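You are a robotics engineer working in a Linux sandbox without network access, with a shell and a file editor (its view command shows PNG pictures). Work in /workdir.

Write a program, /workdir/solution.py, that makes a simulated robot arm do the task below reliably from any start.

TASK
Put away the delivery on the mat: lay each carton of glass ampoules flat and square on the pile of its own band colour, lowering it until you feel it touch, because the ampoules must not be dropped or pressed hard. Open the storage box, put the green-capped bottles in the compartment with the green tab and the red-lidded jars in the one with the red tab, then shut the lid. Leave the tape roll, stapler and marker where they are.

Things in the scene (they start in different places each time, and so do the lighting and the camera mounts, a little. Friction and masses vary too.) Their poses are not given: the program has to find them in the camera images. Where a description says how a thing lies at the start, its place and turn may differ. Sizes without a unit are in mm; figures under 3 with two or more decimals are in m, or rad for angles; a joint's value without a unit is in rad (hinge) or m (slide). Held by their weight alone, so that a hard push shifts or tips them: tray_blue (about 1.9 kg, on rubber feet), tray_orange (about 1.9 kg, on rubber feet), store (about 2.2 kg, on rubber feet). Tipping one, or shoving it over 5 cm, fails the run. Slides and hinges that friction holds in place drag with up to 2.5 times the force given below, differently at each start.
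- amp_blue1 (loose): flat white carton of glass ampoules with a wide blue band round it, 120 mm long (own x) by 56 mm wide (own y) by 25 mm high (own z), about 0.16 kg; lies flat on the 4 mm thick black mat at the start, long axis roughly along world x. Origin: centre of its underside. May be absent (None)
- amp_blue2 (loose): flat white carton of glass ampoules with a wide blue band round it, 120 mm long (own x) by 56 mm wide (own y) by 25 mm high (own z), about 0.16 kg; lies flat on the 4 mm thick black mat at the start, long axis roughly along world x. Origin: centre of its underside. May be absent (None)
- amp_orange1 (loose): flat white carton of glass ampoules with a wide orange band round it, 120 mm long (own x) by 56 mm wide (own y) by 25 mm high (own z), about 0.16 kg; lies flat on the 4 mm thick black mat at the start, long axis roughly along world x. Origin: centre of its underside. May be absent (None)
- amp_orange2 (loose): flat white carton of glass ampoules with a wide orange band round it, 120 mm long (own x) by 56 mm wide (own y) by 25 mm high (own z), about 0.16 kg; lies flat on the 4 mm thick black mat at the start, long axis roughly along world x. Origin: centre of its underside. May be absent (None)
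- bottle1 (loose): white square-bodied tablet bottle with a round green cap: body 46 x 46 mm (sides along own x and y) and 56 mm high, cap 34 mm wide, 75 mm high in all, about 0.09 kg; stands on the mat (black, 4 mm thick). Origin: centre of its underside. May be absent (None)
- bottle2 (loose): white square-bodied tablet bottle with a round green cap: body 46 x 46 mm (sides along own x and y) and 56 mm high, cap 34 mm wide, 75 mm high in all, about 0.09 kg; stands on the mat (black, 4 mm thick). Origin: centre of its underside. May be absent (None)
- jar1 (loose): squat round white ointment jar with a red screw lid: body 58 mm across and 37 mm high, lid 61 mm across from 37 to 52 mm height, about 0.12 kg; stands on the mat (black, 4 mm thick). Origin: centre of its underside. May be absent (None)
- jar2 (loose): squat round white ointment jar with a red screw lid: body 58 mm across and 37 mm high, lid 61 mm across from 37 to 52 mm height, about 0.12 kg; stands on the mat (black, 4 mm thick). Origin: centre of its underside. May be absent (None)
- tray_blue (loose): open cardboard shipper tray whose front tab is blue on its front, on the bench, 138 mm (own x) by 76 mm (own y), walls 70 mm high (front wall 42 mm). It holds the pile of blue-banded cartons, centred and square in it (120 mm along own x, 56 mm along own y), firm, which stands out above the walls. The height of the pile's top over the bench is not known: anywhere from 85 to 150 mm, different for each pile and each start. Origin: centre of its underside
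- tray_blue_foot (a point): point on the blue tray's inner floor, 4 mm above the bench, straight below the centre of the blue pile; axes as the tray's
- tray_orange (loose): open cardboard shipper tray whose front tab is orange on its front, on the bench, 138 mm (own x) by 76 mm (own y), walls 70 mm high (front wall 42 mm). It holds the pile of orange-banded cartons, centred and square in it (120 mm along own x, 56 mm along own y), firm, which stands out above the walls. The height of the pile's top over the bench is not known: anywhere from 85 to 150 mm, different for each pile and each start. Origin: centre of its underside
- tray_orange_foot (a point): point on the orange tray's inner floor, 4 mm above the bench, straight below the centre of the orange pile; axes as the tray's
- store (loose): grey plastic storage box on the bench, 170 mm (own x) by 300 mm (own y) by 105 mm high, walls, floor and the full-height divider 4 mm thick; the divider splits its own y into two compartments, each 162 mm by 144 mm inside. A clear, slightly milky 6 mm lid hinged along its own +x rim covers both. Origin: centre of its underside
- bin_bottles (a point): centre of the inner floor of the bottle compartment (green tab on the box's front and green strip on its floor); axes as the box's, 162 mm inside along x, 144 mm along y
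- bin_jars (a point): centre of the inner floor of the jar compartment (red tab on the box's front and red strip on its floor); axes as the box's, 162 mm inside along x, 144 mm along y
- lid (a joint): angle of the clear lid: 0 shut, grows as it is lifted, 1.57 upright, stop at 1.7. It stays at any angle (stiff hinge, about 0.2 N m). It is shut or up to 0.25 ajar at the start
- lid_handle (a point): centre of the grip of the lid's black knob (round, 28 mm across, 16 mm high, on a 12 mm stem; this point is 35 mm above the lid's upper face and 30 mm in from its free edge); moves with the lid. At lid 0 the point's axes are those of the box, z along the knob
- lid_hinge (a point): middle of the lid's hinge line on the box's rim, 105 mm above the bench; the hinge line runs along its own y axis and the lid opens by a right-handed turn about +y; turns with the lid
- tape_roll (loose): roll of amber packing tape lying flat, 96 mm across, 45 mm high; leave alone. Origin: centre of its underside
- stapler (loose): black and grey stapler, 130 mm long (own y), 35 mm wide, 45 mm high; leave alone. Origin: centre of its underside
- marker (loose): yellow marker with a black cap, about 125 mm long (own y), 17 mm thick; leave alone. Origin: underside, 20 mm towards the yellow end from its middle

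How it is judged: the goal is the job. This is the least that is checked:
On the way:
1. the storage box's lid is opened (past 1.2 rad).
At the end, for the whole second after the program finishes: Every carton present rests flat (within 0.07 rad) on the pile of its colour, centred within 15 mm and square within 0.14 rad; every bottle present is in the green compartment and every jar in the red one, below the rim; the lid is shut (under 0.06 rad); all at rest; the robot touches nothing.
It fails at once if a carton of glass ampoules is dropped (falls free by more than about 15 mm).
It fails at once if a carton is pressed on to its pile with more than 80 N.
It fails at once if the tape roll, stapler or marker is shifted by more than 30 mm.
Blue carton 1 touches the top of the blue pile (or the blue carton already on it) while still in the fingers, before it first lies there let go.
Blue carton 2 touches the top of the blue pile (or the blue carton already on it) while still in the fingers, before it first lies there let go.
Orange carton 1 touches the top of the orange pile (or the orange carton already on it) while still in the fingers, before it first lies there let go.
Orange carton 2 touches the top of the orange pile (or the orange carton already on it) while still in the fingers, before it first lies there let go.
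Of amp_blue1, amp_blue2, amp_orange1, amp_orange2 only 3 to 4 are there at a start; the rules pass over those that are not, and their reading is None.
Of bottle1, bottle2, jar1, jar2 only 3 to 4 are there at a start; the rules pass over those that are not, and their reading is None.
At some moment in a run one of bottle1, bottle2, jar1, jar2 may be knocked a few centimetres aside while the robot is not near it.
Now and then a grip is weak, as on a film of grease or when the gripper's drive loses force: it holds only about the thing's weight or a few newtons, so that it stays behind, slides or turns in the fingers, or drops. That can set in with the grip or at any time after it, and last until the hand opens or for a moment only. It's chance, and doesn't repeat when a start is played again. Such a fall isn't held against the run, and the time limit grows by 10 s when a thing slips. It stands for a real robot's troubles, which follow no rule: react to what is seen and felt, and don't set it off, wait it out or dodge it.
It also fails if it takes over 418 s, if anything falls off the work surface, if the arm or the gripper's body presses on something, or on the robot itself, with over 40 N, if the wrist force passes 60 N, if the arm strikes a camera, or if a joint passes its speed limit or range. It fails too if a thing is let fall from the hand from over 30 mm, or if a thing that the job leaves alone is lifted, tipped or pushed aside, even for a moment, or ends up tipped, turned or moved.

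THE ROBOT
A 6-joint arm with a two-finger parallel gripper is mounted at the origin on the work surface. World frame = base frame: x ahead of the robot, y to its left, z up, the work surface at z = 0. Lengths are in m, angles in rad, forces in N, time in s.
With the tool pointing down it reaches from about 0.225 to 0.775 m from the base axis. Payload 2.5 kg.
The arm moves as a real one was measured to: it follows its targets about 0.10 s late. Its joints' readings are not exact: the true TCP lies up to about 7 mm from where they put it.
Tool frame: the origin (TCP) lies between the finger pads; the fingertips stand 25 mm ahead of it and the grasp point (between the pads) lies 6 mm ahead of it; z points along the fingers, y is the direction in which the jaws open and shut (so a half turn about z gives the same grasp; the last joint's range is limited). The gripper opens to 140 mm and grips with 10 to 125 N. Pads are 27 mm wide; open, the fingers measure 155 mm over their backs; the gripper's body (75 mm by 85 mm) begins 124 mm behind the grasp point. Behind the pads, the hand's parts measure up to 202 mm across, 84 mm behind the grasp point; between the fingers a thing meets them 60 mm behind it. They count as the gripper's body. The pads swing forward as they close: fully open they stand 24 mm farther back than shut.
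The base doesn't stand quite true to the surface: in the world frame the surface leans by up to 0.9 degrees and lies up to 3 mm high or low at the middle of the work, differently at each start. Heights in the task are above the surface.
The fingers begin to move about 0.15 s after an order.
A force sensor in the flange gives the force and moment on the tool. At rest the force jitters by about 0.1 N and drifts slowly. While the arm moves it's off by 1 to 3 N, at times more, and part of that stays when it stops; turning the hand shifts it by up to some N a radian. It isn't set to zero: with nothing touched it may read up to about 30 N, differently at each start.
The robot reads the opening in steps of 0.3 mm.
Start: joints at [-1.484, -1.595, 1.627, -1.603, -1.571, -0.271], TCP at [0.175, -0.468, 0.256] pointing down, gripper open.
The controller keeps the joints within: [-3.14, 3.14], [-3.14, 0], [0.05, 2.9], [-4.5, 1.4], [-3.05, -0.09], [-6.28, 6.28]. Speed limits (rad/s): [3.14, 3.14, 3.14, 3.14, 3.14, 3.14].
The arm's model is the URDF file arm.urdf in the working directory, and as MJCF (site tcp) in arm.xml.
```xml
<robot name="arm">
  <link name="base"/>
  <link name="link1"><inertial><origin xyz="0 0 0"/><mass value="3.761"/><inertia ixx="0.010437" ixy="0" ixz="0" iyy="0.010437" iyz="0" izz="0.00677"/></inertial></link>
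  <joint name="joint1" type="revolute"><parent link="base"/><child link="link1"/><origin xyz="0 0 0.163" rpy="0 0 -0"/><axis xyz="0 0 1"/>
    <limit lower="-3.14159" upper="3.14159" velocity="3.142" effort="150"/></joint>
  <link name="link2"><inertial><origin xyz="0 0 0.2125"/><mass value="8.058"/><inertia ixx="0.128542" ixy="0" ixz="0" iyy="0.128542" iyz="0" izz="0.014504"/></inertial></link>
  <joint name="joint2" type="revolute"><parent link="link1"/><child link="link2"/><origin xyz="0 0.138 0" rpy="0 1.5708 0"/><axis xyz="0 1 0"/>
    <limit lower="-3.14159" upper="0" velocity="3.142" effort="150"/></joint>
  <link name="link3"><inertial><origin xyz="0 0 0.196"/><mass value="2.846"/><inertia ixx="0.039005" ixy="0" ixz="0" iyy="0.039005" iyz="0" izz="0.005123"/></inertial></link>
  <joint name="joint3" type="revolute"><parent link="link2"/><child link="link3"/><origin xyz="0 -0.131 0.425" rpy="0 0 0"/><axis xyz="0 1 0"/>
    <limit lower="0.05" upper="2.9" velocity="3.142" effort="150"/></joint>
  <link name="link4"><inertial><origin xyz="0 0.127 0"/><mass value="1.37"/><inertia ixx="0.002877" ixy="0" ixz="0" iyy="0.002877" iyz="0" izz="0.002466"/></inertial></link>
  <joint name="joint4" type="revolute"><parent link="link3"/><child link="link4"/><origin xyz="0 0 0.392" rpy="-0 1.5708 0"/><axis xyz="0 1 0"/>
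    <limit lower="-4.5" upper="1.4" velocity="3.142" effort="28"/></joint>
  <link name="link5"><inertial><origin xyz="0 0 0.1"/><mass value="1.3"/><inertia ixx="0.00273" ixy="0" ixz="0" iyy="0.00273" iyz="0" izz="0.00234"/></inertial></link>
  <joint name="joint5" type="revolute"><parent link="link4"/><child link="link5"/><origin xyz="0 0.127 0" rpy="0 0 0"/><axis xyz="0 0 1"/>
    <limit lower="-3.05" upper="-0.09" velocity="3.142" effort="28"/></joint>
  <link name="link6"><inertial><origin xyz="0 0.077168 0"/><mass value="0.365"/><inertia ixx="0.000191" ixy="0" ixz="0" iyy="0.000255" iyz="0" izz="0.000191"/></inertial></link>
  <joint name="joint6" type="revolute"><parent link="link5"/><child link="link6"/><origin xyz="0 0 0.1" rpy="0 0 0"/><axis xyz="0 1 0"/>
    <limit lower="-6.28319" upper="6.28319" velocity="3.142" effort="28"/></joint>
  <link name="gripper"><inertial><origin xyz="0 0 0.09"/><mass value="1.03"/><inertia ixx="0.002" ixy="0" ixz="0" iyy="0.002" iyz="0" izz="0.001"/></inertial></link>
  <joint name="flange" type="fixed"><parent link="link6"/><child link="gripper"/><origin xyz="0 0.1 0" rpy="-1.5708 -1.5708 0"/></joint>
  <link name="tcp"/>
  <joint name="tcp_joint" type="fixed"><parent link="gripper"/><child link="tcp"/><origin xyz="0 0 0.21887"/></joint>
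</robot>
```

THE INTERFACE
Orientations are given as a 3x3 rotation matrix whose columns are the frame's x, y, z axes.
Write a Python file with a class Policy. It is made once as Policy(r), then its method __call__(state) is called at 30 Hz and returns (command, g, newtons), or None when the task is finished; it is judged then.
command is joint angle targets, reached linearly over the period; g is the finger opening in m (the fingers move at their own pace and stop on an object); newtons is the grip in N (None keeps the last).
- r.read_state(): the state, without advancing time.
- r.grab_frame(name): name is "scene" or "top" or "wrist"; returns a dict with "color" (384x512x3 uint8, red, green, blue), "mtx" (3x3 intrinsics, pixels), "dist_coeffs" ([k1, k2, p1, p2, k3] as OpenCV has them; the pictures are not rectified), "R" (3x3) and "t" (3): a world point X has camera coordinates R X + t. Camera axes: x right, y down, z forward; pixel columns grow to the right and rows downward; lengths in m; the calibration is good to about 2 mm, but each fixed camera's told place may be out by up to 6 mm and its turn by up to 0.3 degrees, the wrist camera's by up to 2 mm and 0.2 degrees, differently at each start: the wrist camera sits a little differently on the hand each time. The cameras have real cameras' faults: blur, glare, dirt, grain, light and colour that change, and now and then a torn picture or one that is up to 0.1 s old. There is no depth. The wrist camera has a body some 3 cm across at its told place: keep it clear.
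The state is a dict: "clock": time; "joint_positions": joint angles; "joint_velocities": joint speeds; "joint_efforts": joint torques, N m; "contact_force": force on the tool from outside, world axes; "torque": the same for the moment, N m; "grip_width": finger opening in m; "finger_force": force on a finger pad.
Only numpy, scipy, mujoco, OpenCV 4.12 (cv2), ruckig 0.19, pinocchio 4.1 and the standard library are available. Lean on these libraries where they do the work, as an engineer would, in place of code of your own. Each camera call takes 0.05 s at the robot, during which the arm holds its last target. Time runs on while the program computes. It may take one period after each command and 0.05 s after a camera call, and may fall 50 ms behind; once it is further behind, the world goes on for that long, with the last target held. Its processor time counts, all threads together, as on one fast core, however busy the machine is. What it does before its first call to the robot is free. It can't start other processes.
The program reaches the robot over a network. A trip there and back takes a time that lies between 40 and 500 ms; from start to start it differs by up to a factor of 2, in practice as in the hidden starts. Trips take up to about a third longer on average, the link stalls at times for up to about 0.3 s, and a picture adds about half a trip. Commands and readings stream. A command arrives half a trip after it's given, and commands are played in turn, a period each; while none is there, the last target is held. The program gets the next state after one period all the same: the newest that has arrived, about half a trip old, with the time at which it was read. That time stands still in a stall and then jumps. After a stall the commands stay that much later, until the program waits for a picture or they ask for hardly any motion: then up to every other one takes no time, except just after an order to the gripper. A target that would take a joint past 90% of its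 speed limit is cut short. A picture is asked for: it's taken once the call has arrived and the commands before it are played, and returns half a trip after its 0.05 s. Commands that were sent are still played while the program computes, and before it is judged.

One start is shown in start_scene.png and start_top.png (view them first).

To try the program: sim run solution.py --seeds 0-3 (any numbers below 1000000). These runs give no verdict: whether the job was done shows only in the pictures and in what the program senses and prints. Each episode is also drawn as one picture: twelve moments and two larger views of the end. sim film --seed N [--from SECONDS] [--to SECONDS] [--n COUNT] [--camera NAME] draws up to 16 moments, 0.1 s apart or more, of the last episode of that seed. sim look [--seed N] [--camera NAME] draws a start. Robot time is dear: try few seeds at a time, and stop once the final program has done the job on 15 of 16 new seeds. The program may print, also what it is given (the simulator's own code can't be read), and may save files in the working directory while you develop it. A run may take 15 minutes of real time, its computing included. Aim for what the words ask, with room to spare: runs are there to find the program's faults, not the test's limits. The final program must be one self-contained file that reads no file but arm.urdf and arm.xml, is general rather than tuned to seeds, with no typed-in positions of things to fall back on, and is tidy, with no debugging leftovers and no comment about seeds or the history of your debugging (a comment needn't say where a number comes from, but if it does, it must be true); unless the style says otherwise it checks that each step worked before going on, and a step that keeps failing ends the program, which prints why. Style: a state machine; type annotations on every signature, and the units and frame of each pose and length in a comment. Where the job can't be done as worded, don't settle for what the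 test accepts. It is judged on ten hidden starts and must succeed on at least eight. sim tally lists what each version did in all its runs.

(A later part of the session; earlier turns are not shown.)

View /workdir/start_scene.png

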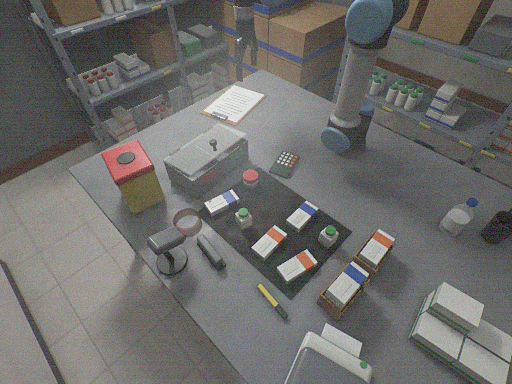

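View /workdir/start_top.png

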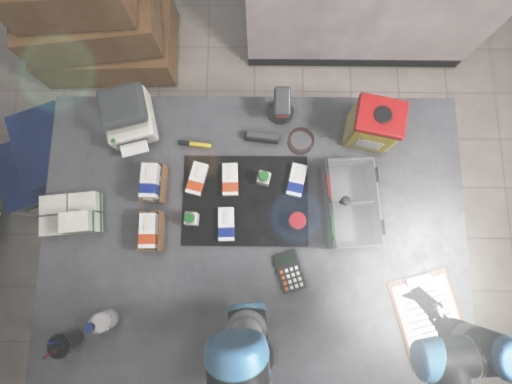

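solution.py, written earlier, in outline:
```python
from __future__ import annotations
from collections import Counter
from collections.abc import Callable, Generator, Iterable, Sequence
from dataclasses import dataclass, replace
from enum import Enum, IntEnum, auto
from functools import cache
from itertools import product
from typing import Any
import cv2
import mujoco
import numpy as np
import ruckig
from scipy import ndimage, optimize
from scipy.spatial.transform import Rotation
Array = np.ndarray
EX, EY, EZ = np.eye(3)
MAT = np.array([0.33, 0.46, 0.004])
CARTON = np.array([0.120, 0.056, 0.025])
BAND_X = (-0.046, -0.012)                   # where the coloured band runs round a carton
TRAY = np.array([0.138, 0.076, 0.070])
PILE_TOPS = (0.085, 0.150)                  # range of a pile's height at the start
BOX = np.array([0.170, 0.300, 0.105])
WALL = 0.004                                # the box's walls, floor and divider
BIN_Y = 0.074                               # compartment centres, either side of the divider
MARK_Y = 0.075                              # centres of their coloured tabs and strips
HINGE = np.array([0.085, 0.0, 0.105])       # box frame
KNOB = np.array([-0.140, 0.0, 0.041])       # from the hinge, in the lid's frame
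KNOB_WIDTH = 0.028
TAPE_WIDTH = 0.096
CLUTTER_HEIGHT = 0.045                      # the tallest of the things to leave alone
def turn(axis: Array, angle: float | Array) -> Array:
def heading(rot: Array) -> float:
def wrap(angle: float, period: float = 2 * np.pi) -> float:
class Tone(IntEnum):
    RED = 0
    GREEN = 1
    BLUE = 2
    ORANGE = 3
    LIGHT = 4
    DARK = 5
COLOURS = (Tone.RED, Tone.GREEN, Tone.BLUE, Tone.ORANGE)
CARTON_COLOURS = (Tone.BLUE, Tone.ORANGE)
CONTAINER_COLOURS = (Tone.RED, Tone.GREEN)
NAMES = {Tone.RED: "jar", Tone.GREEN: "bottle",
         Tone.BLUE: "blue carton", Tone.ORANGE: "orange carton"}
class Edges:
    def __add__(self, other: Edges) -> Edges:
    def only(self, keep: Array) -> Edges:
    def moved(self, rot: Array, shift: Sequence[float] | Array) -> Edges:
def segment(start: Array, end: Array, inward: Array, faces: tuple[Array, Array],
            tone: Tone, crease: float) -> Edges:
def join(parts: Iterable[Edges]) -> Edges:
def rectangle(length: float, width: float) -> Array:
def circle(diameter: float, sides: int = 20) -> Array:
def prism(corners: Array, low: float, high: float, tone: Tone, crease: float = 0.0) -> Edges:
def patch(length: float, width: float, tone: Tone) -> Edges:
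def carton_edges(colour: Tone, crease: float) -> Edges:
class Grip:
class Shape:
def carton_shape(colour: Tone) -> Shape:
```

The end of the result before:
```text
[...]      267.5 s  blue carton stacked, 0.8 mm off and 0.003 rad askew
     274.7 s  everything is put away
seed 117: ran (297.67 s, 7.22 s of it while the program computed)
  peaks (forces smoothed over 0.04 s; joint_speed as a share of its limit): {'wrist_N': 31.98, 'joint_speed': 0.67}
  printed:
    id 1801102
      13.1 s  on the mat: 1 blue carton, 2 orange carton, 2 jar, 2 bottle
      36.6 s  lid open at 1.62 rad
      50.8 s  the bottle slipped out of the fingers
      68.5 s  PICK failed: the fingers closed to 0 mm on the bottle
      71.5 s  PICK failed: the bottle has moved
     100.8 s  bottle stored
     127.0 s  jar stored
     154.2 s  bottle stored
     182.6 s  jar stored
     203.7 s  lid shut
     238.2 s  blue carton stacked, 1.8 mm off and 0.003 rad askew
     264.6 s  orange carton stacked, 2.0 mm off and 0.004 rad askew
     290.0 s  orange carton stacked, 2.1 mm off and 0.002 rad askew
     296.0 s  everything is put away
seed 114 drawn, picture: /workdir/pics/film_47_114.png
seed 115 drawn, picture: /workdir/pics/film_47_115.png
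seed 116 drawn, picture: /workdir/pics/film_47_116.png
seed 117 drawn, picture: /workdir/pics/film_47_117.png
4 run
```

```bash
cd /workdir; awk '$1>40 && $1<102' data/r1801102.txt | cut -c1-260; sim film --seed 117 --from 46 --to 80 --n 16
```

View /workdir/pics/film_47_117.png

```text
  42.9      find_things #17 cpu0.19 GREEN[0] [ 0.6305 -0.0242  0.0044] 0.179 s0.83 | GREEN[0] [0.6263 0.0954 0.0045] 1.040 s0.82 | ORANGE[0] [ 0.6108 -0.1472  0.0039] -0.249 s0.67 | RED[0] [0.4735 0.0925 0.0032] 0.000 s0.54
  49.2      picked Grasp(pos=array([ 0.6305, -0.0242,  0.0597]), yaw=0.17921166841876035, opening=0.07, width=0.046, room=0.012) w 0.045846
  49.2      slot [-0.041  -0.074   0.0037] 0.0121 cpu0.07
  50.8 == the bottle slipped out of the fingers
  54.7      find_things #19 cpu0.13 GREEN[0] [ 0.6305 -0.0262  0.0047] 0.200 s0.83 | GREEN[0] [0.6262 0.0953 0.0045] 1.037 s0.81 | ORANGE[0] [ 0.6109 -0.1475  0.0038] -0.245 s0.63 | RED[0] [0.4729 0.0925 0.0024] 0.000 s0.57
  58.6      find_things #21 cpu0.40 GREEN[0] [ 0.6305 -0.0262  0.0047] 0.199 s0.83 | GREEN[0] [0.6264 0.0947 0.0055] 1.033 s0.82 | GREEN[0] [0.6527 0.0352 0.0046] 0.637 s0.73
  58.6      find_things #21 cpu0.41 GREEN[0] [0.6269 0.093  0.0121] 1.048 s0.82 | GREEN[0] [ 0.6315 -0.0263  0.0186] 0.196 s0.81 | GREEN[0] [0.65   0.0369 0.0204] 0.710 s0.54
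  68.5 == PICK failed: the fingers closed to 0 mm on the bottle
  71.5      find_things #23 cpu0.14 GREEN[0] [0.6535 0.0373 0.0034] 0.682 s0.83 | ORANGE[0] [ 0.6119 -0.1457  0.0007] -0.249 s0.82 | GREEN[0] [0.6271 0.0962 0.0032] 1.074 s0.80 | RED[0] [0.4745 0.0932 0.0027] 0.000 s0.67
  71.5 == PICK failed: the bottle has moved
  75.0      find_things #25 cpu0.18 GREEN[0] [0.6259 0.0969 0.004 ] 1.037 s0.82 | GREEN[0] [0.6517 0.038  0.0042] 0.683 s0.81 | ORANGE[0] [0.6376 0.2121 0.0068] 0.153 s0.66 | RED[0] [0.4756 0.0938 0.0047] 0.000 s0.55 | ORANGE[0] [ 0.6121 -0.1425  0.0037] -0.25
  81.2      picked Grasp(pos=array([0.6517, 0.038 , 0.0595]), yaw=2.2542903418562004, opening=0.07, width=0.046, room=0.012) w 0.045563
  81.2      slot [-0.041  -0.074   0.0037] 0.0122 cpu0.07
  98.1      feel True above expected -12.1 peak 2.7 end [-1.1174  0.5349  1.9734]
 100.8      find_things #26 cpu0.01 GREEN[0] [ 0.4164 -0.3141  0.0003] -0.012 s0.82
 100.8 == bottle stored
picture: /workdir/pics/part_1_117.png
```

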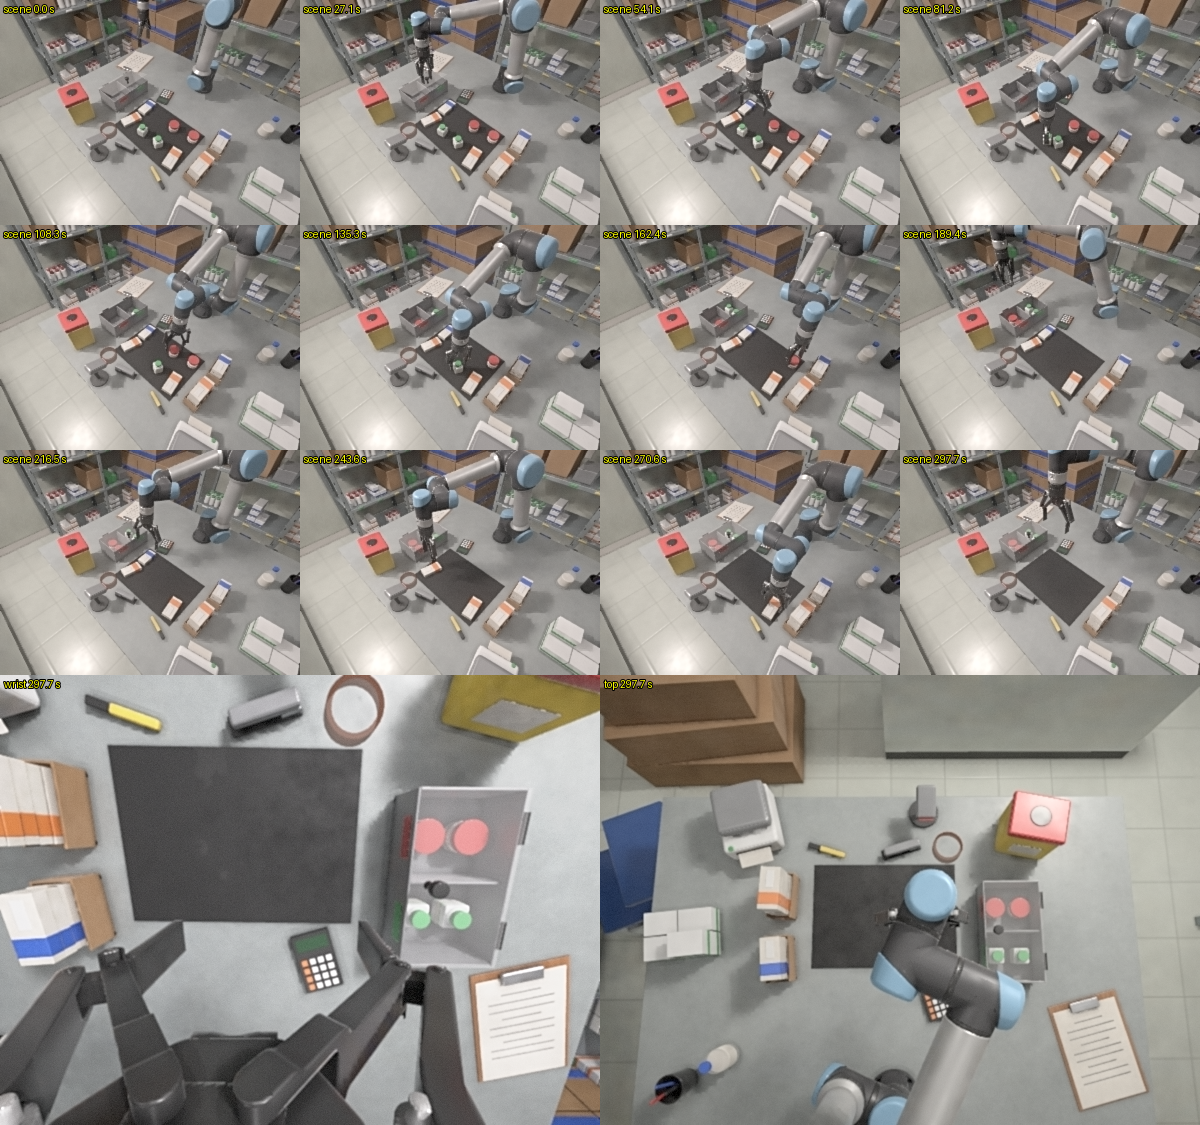

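```bash
cd /workdir; cat dev/inject.py; awk 'length>120' solution.py | wc -l; mv data/* old/; cat solution.py dev/hook.py dev/inject.py > inj.py; sim run inj.py --seeds 15,16 2>&1 | tail -80
```

```text

_Q=Policy; _TILT=[0.0]; _pd=pointing_down
def pointing_down(yaw): return turn(EY,_TILT[0])@_pd(yaw)
class Policy(_Q):
    done=()
    def once(s,k):
        if k in s.done: return False
        s.done+=(k,); s.say('INJECT '+k); return True
    def lay(s):
        a=s.arm; spot=np.array([.32,.12,0]); sh=s.load.shape
        yield from s.carry(spot,np.pi); yield from a.move_to_height(.13)
        for t in np.linspace(0,1.1 if sh.colour is Tone.RED else .8,70): _TILT[0]=t; yield from a.step(a.pos,a.yaw)
        yield from a.move_to_height(.085,.05); yield from a.feel_down(.0,.02,lambda:False)
        yield from a.set_fingers(.1); yield from a.move_to_height(.16,.1)
        for t in np.linspace(_TILT[0],0,60): _TILT[0]=t; yield from a.step(a.pos,a.yaw)
        s.load=None; s.target=Thing(sh,spot+[.03,0,s.ground(spot)],0.,0.); raise Dropped
    def store(s):
        c=s.load.shape.colour
        left=[t for t in s.things if t.shape.colour in CONTAINER_COLOURS and not s.is_stored(t)]
        if not left and s.once('lay'): yield from s.lay()
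        if left and s.once('wrongbin'):
            y=-s.bin_y(c); p=s.box.at([.015,y+.005,0]); p[2]=s.ground(p)
            yield from s.carry(s.box.at([-.165,y,0]),s.box_yaw); yield from s.carry(p,s.box_yaw); yield from s.set_down(p[2]); yield from s.let_go(s.arm.width+.012)
            s.target=replace(s.target,score=0.); return State.CHECK_BIN
        if any(t.shape.colour is c for t in left) and not s.stored(c) and s.once('middle'):
            y=s.bin_y(c); p=s.box.at([.003,y-.005,0]); p[2]=s.ground(p)
            if not s.in_box(s.arm.pos): yield from s.carry(s.box.at([-.165,y,0]),s.box_yaw)
            yield from s.carry(p,s.box_yaw); yield from s.set_down(p[2]); yield from s.let_go(s.arm.width+.012)
            s.target=replace(s.target,score=0.); return State.CHECK_BIN
        return (yield from super().store())
    def stack(s):
        c=s.load.shape.colour
        if s.once('crooked'):
            b=s.bases[c]; s.bases[c]=replace(b,pos=b.pos+[.014,.006,0],yaw=b.yaw+.15)
            try: return (yield from super().stack())
            finally: s.bases[c]=b
        return (yield from super().stack())
0
seed 15: ran (369.92 s, 8.06 s of it while the program computed)
  peaks (forces smoothed over 0.04 s; joint_speed as a share of its limit): {'wrist_N': 26.7, 'joint_speed': 0.62}
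  printed:
    id 755594
      13.8 s  on the mat: 2 blue carton, 1 orange carton, 2 jar, 1 bottle
      38.6 s  lid open at 1.62 rad
      45.2 s  PICK failed: the jar has moved
      54.7 s  INJECT wrongbin
      70.2 s  CHECK_BIN failed: a jar is in the wrong compartment
      81.2 s  INJECT middle
      95.3 s  jar stored
     119.4 s  jar stored
     147.6 s  jar stored
     159.1 s  INJECT lay
     195.7 s  the bottle slipped out of the fingers
     229.0 s  bottle stored
     250.9 s  lid shut
     270.3 s  INJECT crooked
     286.1 s  CHECK_PILE failed: the orange carton is to be laid again (14 mm off, 0.15 rad askew)
     308.3 s  orange carton stacked, 0.6 mm off and 0.000 rad askew
     335.1 s  blue carton stacked, 0.8 mm off and 0.000 rad askew
     361.6 s  blue carton stacked, 0.7 mm off and 0.000 rad askew
     368.2 s  everything is put away
seed 16: ran (408.54 s, 11.09 s of it while the program computed)
  peaks (forces smoothed over 0.04 s; joint_speed as a share of its limit): {'wrist_N': 25.41, 'joint_speed': 0.65}
  printed:
    id 1227840
      13.5 s  on the mat: 1 blue carton, 2 orange carton, 2 jar, 2 bottle
      39.4 s  lid open at 1.62 rad
      52.0 s  INJECT wrongbin
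      67.3 s  CHECK_BIN failed: a jar is in the wrong compartment
      78.5 s  INJECT middle
      92.1 s  jar stored
     104.4 s  the bottle slipped out of the fingers
     136.4 s  bottle stored
     163.3 s  bottle stored
     187.4 s  jar stored
     198.0 s  INJECT lay
     230.5 s  PICK failed: the jar has moved
     263.8 s  jar stored
     286.0 s  lid shut
     305.8 s  INJECT crooked
     323.5 s  CHECK_PILE failed: the orange carton is to be laid again (15 mm off, 0.16 rad askew)
     346.0 s  orange carton stacked, 1.3 mm off and 0.004 rad askew
     372.8 s  blue carton stacked, 1.3 mm off and 0.000 rad askew
     399.8 s  orange carton stacked, 1.7 mm off and 0.002 rad askew
     406.8 s  everything is put away
seed 15 drawn, picture: /workdir/pics/film_49_15.png
seed 16 drawn, picture: /workdir/pics/film_49_16.png
2 run
```

```bash
cd /workdir; md5sum solution.py; sim run solution.py --seeds 200-203 2>&1 | tee f1.txt; sim run solution.py --seeds 204-207 2>&1 | tee f2.txt
```

```text
c2faa54275fd967b31f6ab1b315112dd  solution.py
seed 200: ran (303.01 s, 6.99 s of it while the program computed)
  peaks (forces smoothed over 0.04 s; joint_speed as a share of its limit): {'wrist_N': 34.31, 'joint_speed': 0.58}
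  printed:
      13.9 s  on the mat: 2 orange carton, 1 blue carton, 2 bottle, 2 jar
      39.8 s  lid open at 1.60 rad
      64.8 s  jar stored
      81.9 s  STORE failed: the load met something on its way down
      84.7 s  STORE failed: the load met something on its way down
      98.5 s  bottle stored
     127.7 s  bottle stored
     145.7 s  STORE failed: the load met something on its way down
     162.7 s  jar stored
     177.7 s  SHUT_LID failed: the lid is still 0.91 rad ajar
     201.1 s  lid shut
     236.3 s  blue carton stacked, 0.9 mm off and 0.003 rad askew
     263.1 s  orange carton stacked, 1.1 mm off and 0.001 rad askew
     294.5 s  orange carton stacked, 0.8 mm off and 0.002 rad askew
     301.4 s  everything is put away
seed 201: ran (314.61 s, 5.08 s of it while the program computed)
  peaks (forces smoothed over 0.04 s; joint_speed as a share of its limit): {'wrist_N': 29.2, 'joint_speed': 0.61}
  printed:
      14.3 s  on the mat: 2 blue carton, 2 orange carton, 2 bottle, 2 jar
      39.2 s  lid open at 1.61 rad
      68.1 s  bottle stored
      95.8 s  bottle stored
     122.3 s  jar stored
     150.1 s  jar stored
     172.2 s  lid shut
     207.4 s  blue carton stacked, 1.4 mm off and 0.005 rad askew
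     220.2 s  the orange carton slipped out of the fingers
     252.8 s  orange carton stacked, 1.8 mm off and 0.002 rad askew
     279.8 s  orange carton stacked, 1.7 mm off and 0.002 rad askew
     306.0 s  blue carton stacked, 1.6 mm off and 0.002 rad askew
     313.0 s  everything is put away
seed 202: ran (286.61 s, 6.51 s of it while the program computed)
  peaks (forces smoothed over 0.04 s; joint_speed as a share of its limit): {'wrist_N': 27.39, 'joint_speed': 0.63}
  printed:
      13.7 s  on the mat: 2 orange carton, 2 blue carton, 1 jar, 2 bottle
      39.4 s  lid open at 1.60 rad
      68.5 s  bottle stored
      94.4 s  jar stored
      99.1 s  PICK failed: the bottle has moved
     125.8 s  bottle stored
     147.8 s  lid shut
     183.6 s  blue carton stacked, 0.6 mm off and 0.006 rad askew
     195.5 s  the orange carton slipped out of the fingers
     226.5 s  orange carton stacked, 0.7 mm off and 0.002 rad askew
     252.7 s  blue carton stacked, 0.8 mm off and 0.000 rad askew
     278.5 s  orange carton stacked, 0.7 mm off and 0.001 rad askew
     285.0 s  everything is put away
seed 203: ran (283.24 s, 5.31 s of it while the program computed)
  peaks (forces smoothed over 0.04 s; joint_speed as a share of its limit): {'wrist_N': 25.14, 'joint_speed': 0.63}
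  printed:
      12.9 s  on the mat: 2 orange carton, 2 blue carton, 2 bottle, 2 jar
      37.1 s  lid open at 1.59 rad
      65.3 s  bottle stored
      91.0 s  jar stored
     117.6 s  jar stored
     144.6 s  bottle stored
     166.3 s  lid shut
     200.2 s  orange carton stacked, 1.4 mm off and 0.002 rad askew
     225.6 s  orange carton stacked, 1.6 mm off and 0.000 rad askew
     250.7 s  blue carton stacked, 1.6 mm off and 0.000 rad askew
     275.9 s  blue carton stacked, 1.8 mm off and 0.002 rad askew
     281.8 s  everything is put away
seed 200 drawn, picture: /workdir/pics/film_53_200.png
seed 201 drawn, picture: /workdir/pics/film_53_201.png
seed 202 drawn, picture: /workdir/pics/film_53_202.png
seed 203 drawn, picture: /workdir/pics/film_53_203.png
4 run
seed 204: ran (306.01 s, 6.43 s of it while the program computed)
  peaks (forces smoothed over 0.04 s; joint_speed as a share of its limit): {'wrist_N': 30.43, 'joint_speed': 0.58}
  printed:
      13.6 s  on the mat: 2 orange carton, 2 blue carton, 2 jar, 2 bottle
      38.7 s  lid open at 1.60 rad
      52.9 s  the jar slipped out of the fingers
      82.5 s  jar stored
     109.7 s  jar stored
     136.7 s  bottle stored
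     163.9 s  bottle stored
     185.9 s  lid shut
     221.5 s  orange carton stacked, 0.6 mm off and 0.002 rad askew
     247.0 s  blue carton stacked, 0.7 mm off and 0.002 rad askew
     272.4 s  blue carton stacked, 0.7 mm off and 0.003 rad askew
     298.0 s  orange carton stacked, 0.5 mm off and 0.004 rad askew
     304.4 s  everything is put away
seed 205: ran (231.78 s, 4.57 s of it while the program computed)
  peaks (forces smoothed over 0.04 s; joint_speed as a share of its limit): {'wrist_N': 25.76, 'joint_speed': 0.53}
  printed:
      13.0 s  on the mat: 2 blue carton, 1 orange carton, 2 jar, 1 bottle
      37.1 s  lid open at 1.58 rad
      43.7 s  PICK failed: the bottle has moved
      69.2 s  bottle stored
      93.8 s  jar stored
     118.8 s  jar stored
     140.1 s  lid shut
     174.0 s  blue carton stacked, 0.6 mm off and 0.003 rad askew
     199.7 s  orange carton stacked, 1.0 mm off and 0.001 rad askew
     224.3 s  blue carton stacked, 0.6 mm off and 0.003 rad askew
     230.3 s  everything is put away
seed 206: ran (255.33 s, 5.29 s of it while the program computed)
  peaks (forces smoothed over 0.04 s; joint_speed as a share of its limit): {'wrist_N': 25.49, 'joint_speed': 0.53}
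  printed:
      12.8 s  on the mat: 2 blue carton, 2 orange carton, 1 jar, 2 bottle
      36.6 s  lid open at 1.60 rad
      63.6 s  bottle stored
      67.6 s  PICK failed: the bottle has moved
      93.2 s  bottle stored
     118.5 s  jar stored
     140.0 s  lid shut
     174.0 s  blue carton stacked, 1.0 mm off and 0.001 rad askew
     198.6 s  orange carton stacked, 0.9 mm off and 0.001 rad askew
     222.8 s  orange carton stacked, 1.2 mm off and 0.005 rad askew
     248.0 s  blue carton stacked, 1.1 mm off and 0.000 rad askew
     253.8 s  everything is put away
seed 207: ran (252.94 s, 4.83 s of it while the program computed)
  peaks (forces smoothed over 0.04 s; joint_speed as a share of its limit): {'wrist_N': 26.94, 'joint_speed': 0.66}
  printed:
      13.3 s  on the mat: 2 blue carton, 1 bottle, 1 orange carton, 2 jar
      37.0 s  lid open at 1.60 rad
      64.3 s  bottle stored
      76.2 s  the jar slipped out of the fingers
     107.0 s  jar stored
     111.6 s  PICK failed: the jar has moved
     138.0 s  jar stored
     159.9 s  lid shut
     194.5 s  orange carton stacked, 1.1 mm off and 0.003 rad askew
     220.2 s  blue carton stacked, 0.8 mm off and 0.002 rad askew
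     245.1 s  blue carton stacked, 1.2 mm off and 0.001 rad askew
     251.4 s  everything is put away
seed 204 drawn, picture: /workdir/pics/film_57_204.png
seed 205 drawn, picture: /workdir/pics/film_57_205.png
seed 206 drawn, picture: /workdir/pics/film_57_206.png
seed 207 drawn, picture: /workdir/pics/film_57_207.png
4 run
```

```bash
cd /workdir; sim film --seed 200 --from 74 --to 98 --n 12 --camera wrist; sim film --seed 200 --from 140 --to 200 --n 16 --camera scene
```

View /workdir/pics/film_53_200.png

```text
picture: /workdir/pics/part_2_200.png
picture: /workdir/pics/part_3_200.png
```

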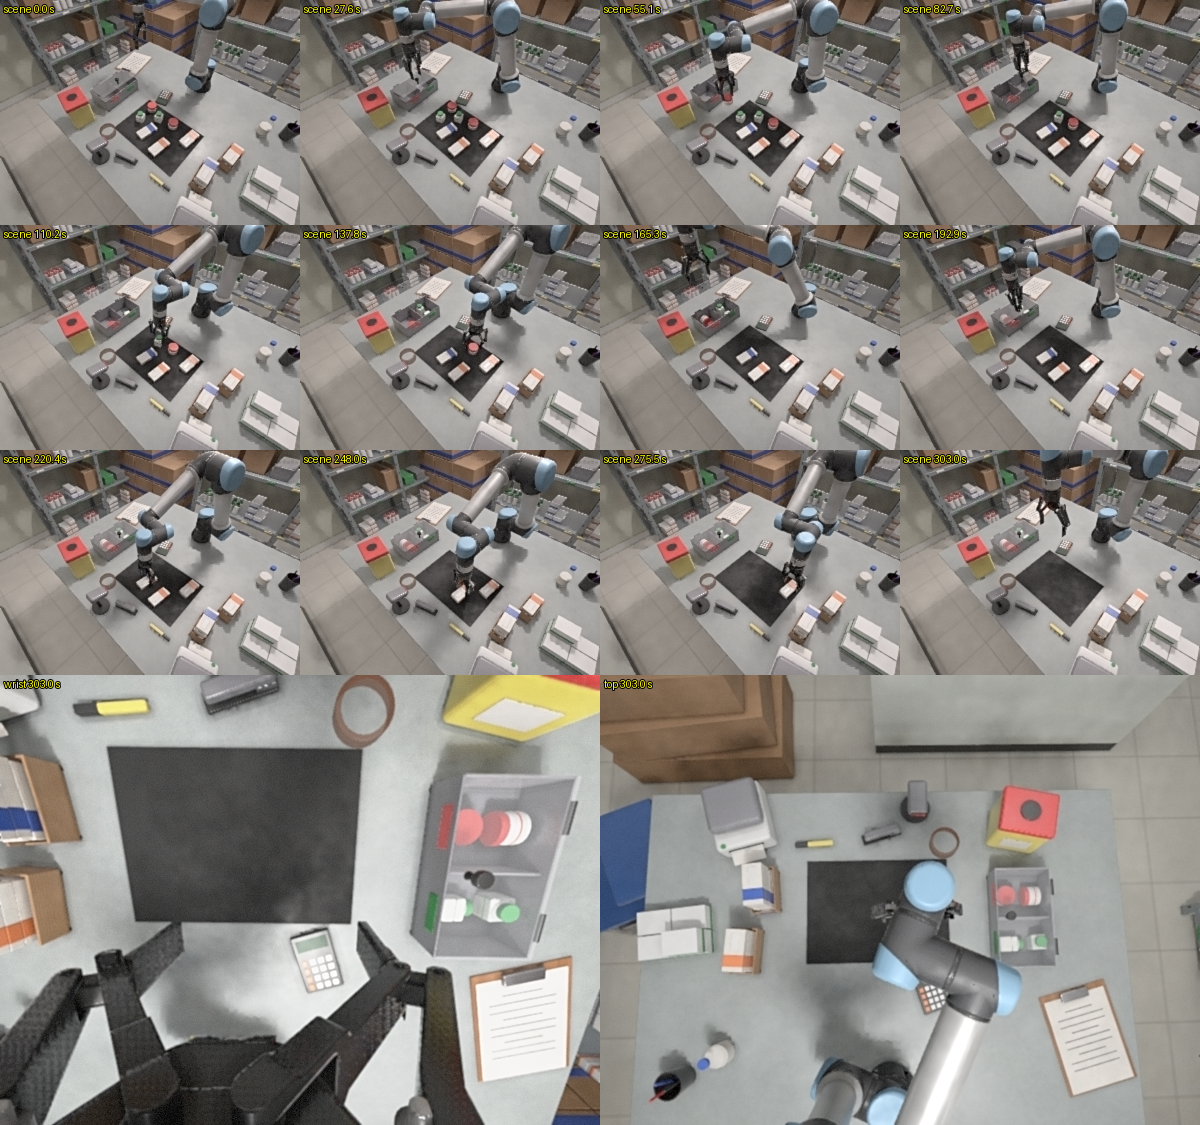

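View /workdir/pics/part_2_200.png

```bash
cd /workdir; sim film --seed 200 --from 141 --to 162 --n 12 --camera wrist
```

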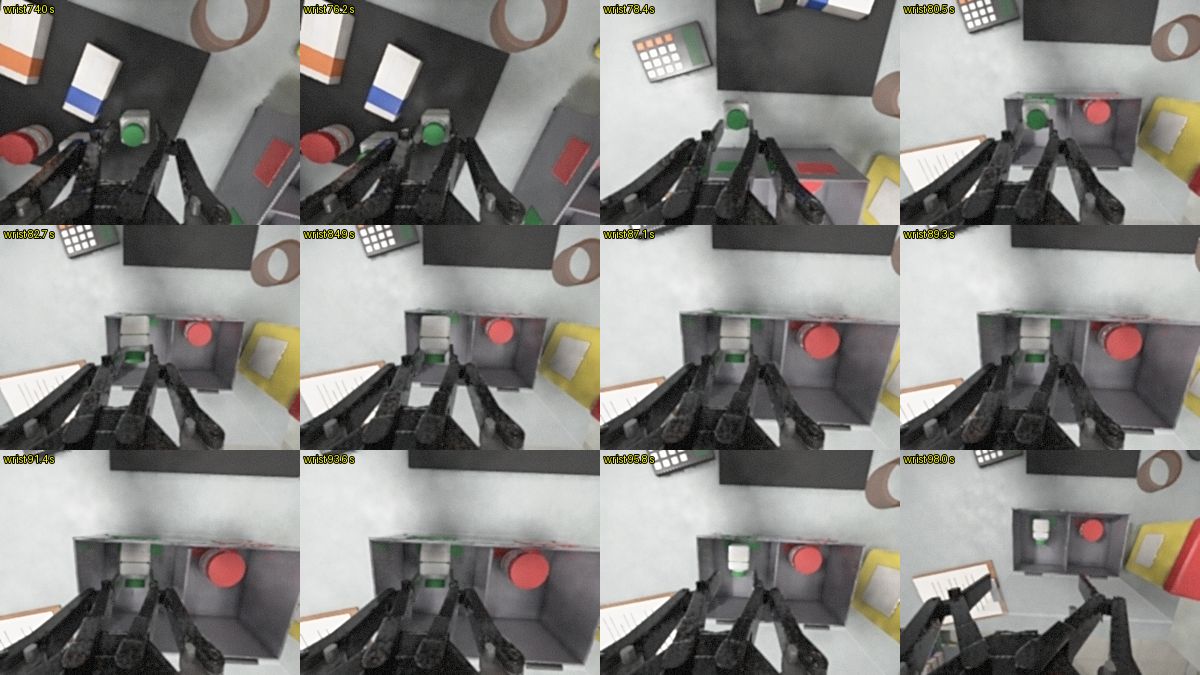

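```text
picture: /workdir/pics/part_4_200.png
```

```bash
cd /workdir; mv data/* old/; cat > dev/stop.py <<'EOF'

_S=Policy
class Policy(_S):
    def check_bin(s):
        yield from super().check_bin()
        return State.DONE
EOF
cat solution.py dev/hook.py dev/stop.py > dbg.py; sim run dbg.py --seeds 200 | tail; cut -c1-250 data/*.txt; cat dev/sh.py; ls dev old | head -150
```

```text
seed 200: ran (70.42 s, 4.74 s of it while the program computed)
  peaks (forces smoothed over 0.04 s; joint_speed as a share of its limit): {'wrist_N': 12.56, 'joint_speed': 0.53}
  printed:
    id 4358202
      13.9 s  on the mat: 2 orange carton, 1 blue carton, 2 bottle, 2 jar
      39.9 s  lid open at 1.60 rad
      68.5 s  jar stored
seed 200 drawn, picture: /workdir/pics/film_58_200.png
1 run
   0.0      find_mat #2 cpu0.03 [0.54  0.03  0.004]
  13.9      find_things #8 cpu0.62 ORANGE[0] [0.4673 0.2072 0.0022] -0.111 s0.83 | BLUE[0] [ 0.5996 -0.0202  0.0042] -0.191 s0.83 | ORANGE[0] [0.6306 0.1071 0.0048] -0.124 s0.81
  13.9      find_things #8 cpu0.36 GREEN[0] [ 0.4756 -0.0259  0.0033] 0.262 s0.80 | GREEN[0] [ 0.5547 -0.1156  0.0045] 0.342 s0.78 | RED[0] [0.4528 0.0741 0.0026] 0.000 s0.77 | RED[0] [ 0.4379 -0.1195  0.0034] -0.000 s0.77
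  13.9      bench [0.5476 0.0299 0.0034] [ 0.0136 -0.0025  0.    ]
  13.9      find_pile #8 cpu0.80 BLUE[] [0.609  0.3841 0.115 ] 0.051 s0.72
  13.9      find_pile #8 cpu0.80 ORANGE[] [0.4229 0.4369 0.0637] -0.056 s0.67
  13.9      find_box #8 cpu1.29 RED[] [ 0.5063 -0.423   0.0038] -1.542 s0.69
  13.9 == on the mat: 2 orange carton, 1 blue carton, 2 bottle, 2 jar
  22.8      box RED[] [ 0.509  -0.421   0.0019] -1.540 s0.53
  26.0      find_knob #12 cpu0.03 (0.19624578977133494, array([ 0.5059, -0.3741,  0.1758]))
  39.9      find_knob #14 cpu0.02 (1.595759135494685, array([ 0.511 , -0.5511,  0.2477]))
  39.9 == lid open at 1.60 rad
  42.3      box RED[] [ 0.5097 -0.4207  0.0019] -1.539 s0.65
  46.4      find_things #17 cpu0.18 GREEN[0] [ 0.4764 -0.0274  0.0025] 0.252 s0.83 | GREEN[0] [ 0.5565 -0.1172  0.0036] 0.321 s0.80 | RED[0] [ 0.4393 -0.121   0.0039] 0.000 s0.71 | BLUE[0] [ 0.599  -0.0196  0.006 ] -0.181 s0.54
  52.8      picked Grasp(pos=array([ 0.4393, -0.121 ,  0.0596]), yaw=0.7853981679608895, opening=0.08499999999999999, width=0.061, room=0.012) w 0.060279
  52.8      slot [-0.041   0.074   0.0049] 0.0083 cpu0.06
  65.7      feel True above expected -0.4 peak 13.3 end [-2.6158  2.4774 13.3367]
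  68.5      find_things #18 cpu0.01 RED[0] [ 0.5828 -0.377   0.0067] 0.000 s0.69
  68.5 == jar stored
import sys,pickle,cv2
from mont import mont
fr,log=pickle.load(open(f'data/r{sys.argv[1]}.pkl','rb'))
ims=[]
for i in sys.argv[2:]:
    im=fr[int(i)]['color'][...,::-1].copy(); cv2.putText(im,i,(5,20),0,.7,(0,255,255),2); ims.append(im)
cv2.imwrite('m.png',mont(ims,4))
dev:
a1.py
a2.py
a3.py
a4.py
a5.py
a6.py
a7.py
a8.py
e1.py
e10.py
e11.py
e12.py
e2.py
e3.py
e4.py
e5.py
e6.py
e60.py
e7.py
e8.py
e9.py
ed.py
hook.py
inject.py
mont.py
p0.py
p1.py
part1.py
part2.py
sh.py
stop.py
t1.py
tr.py

old:
p0.pkl
r1129792.pkl
r1129792.txt
r1227840.pkl
r1227840.txt
r1259330.pkl
r1259330.txt
r1413484.pkl
r1413484.txt
r1748373.pkl
r1748373.txt
r1801102.pkl
r1801102.txt
r1902361.pkl
r1902361.txt
r22465298.pkl
r22521655.pkl
r22521655.txt
r2901670.pkl
r2901670.txt
r3067875.pkl
r3067875.txt
r549517.pkl
r549517.txt
r755594.pkl
r755594.txt
r906126.pkl
r906126.txt
s0.pkl
s1.pkl
s2.pkl
s3.pkl
```

```bash
cd /workdir; cat > dev/ov.py <<'EOF'
import sys,pickle,cv2,numpy as np
sys.path.insert(0,'.'); import solution as S
fr,log=pickle.load(open(sys.argv[1],'rb'))
x,y,z,yaw=map(float,sys.argv[2].split(','))
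box=S.Thing(S.BOXES[0],np.array([x,y,z]),yaw,0)
ims=[]
for i in sys.argv[3:]:
    f=fr[int(i)]; v=S.View(f); im=cv2.undistort(f['color'],f['mtx'],f['dist_coeffs'])[...,::-1].copy(); im=cv2.resize(im,None,fx=2,fy=2,interpolation=cv2.INTER_CUBIC)
    P=np.array([box.at(p) for p in S.perimeter(S.rectangle(*S.BOX[:2]))[::2]+S.BOX[2]*S.EZ])
    for p in v.project(P)[0]: cv2.circle(im,tuple((2*p+.5).astype(int)),1,(0,255,255),-1)
    P=np.array([box.at(p) for p in box.shape.edges.point])
    for p in v.project(P)[0]: cv2.circle(im,tuple((2*p+.5).astype(int)),1,(255,0,0),-1)
    ims.append(im)
cv2.imwrite('m.png',np.vstack([np.hstack(ims[i:i+2]) for i in range(0,len(ims),2)]))
EOF
python dev/ov.py data/r4358202.pkl 0.5097,-0.4207,0.0019,-1.539 8 9 14 17
```

View /workdir/m.png

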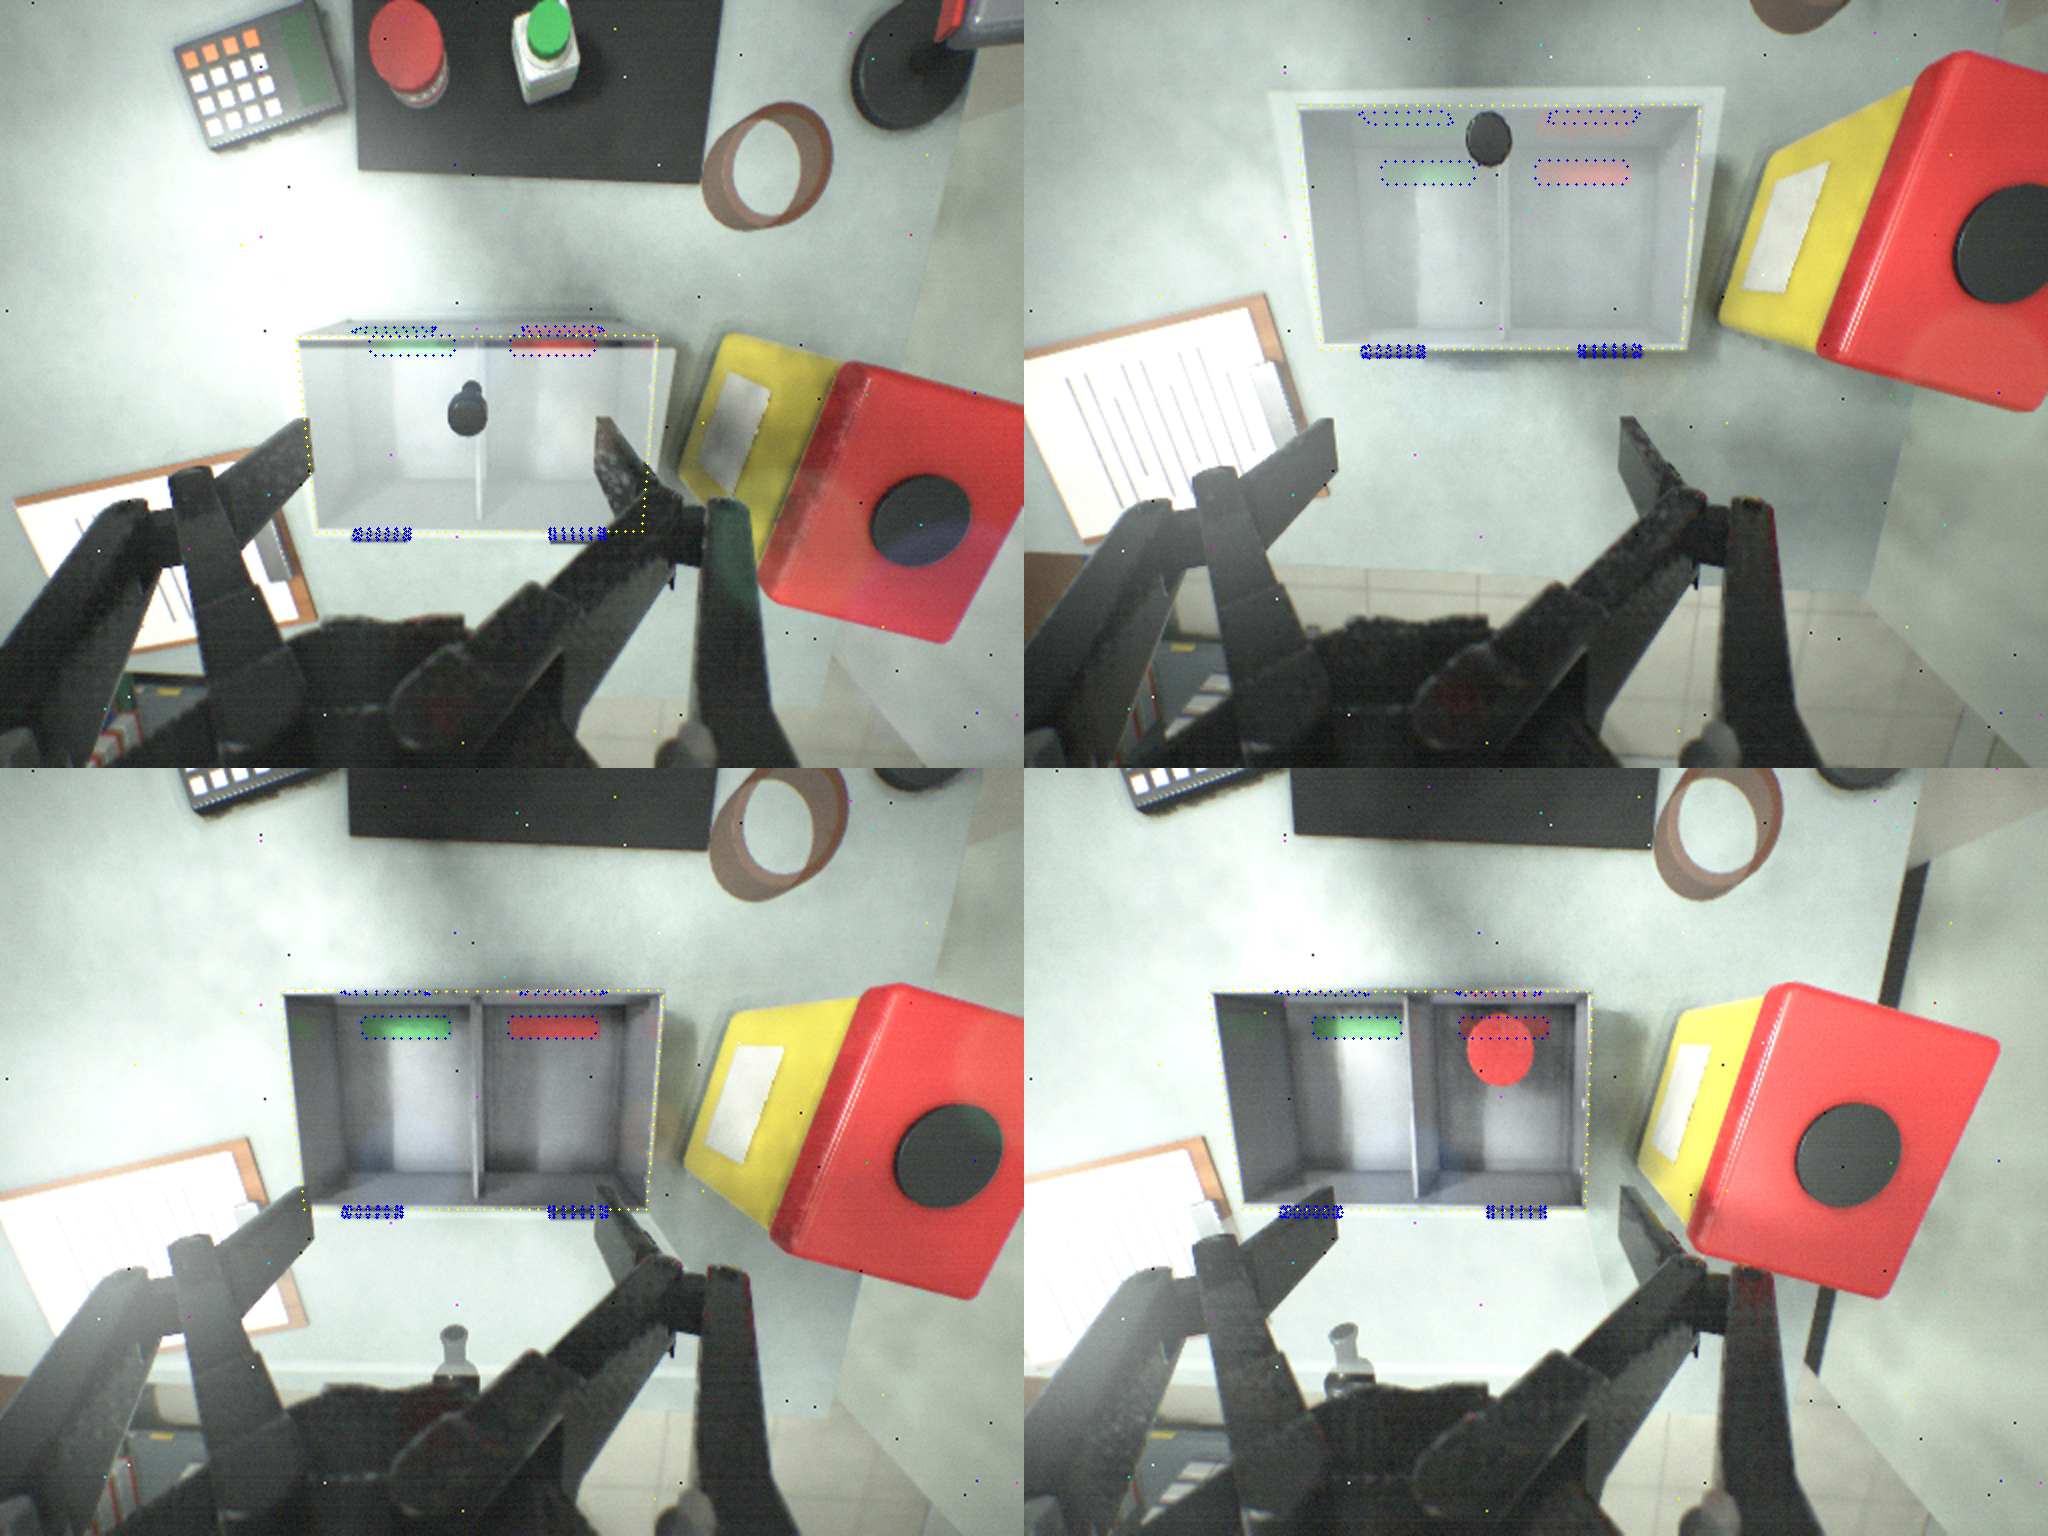

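View /workdir/pics/part_4_200.png

```bash
cd /workdir; sim film --seed 200 --from 48 --to 68 --n 12 --camera wrist;  sim film --seed 203 --from 45 --to 66 --n 12 --camera wrist
```

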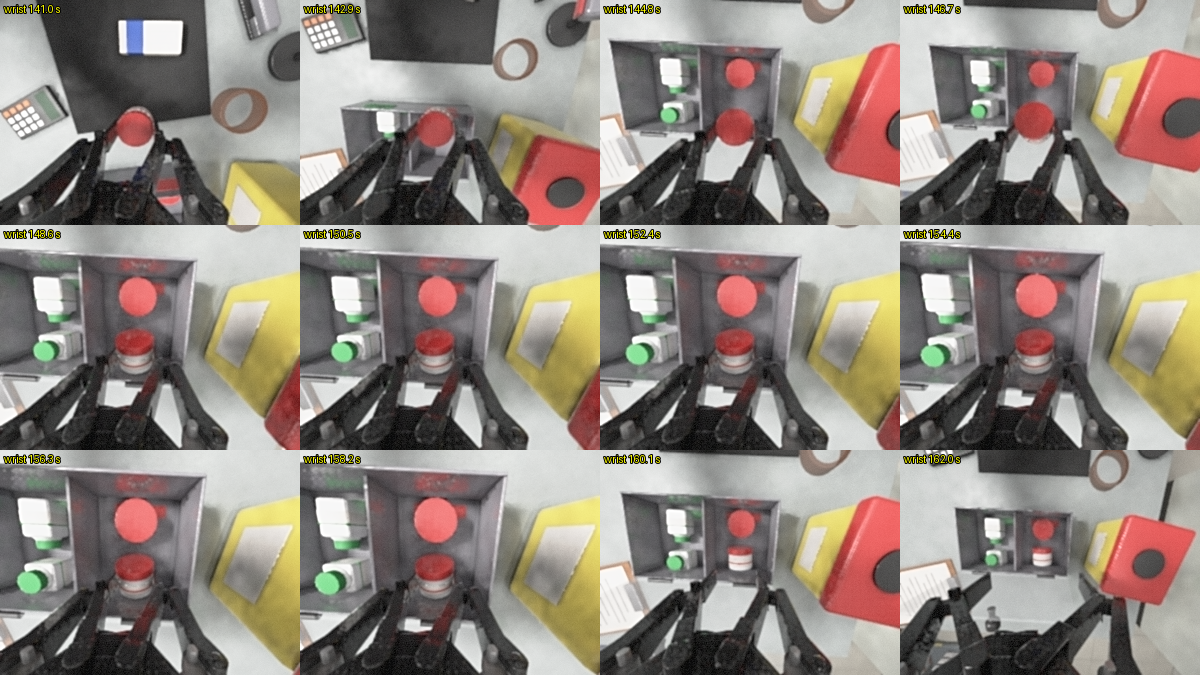

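```text
picture: /workdir/pics/part_5_200.png
picture: /workdir/pics/part_6_203.png
```

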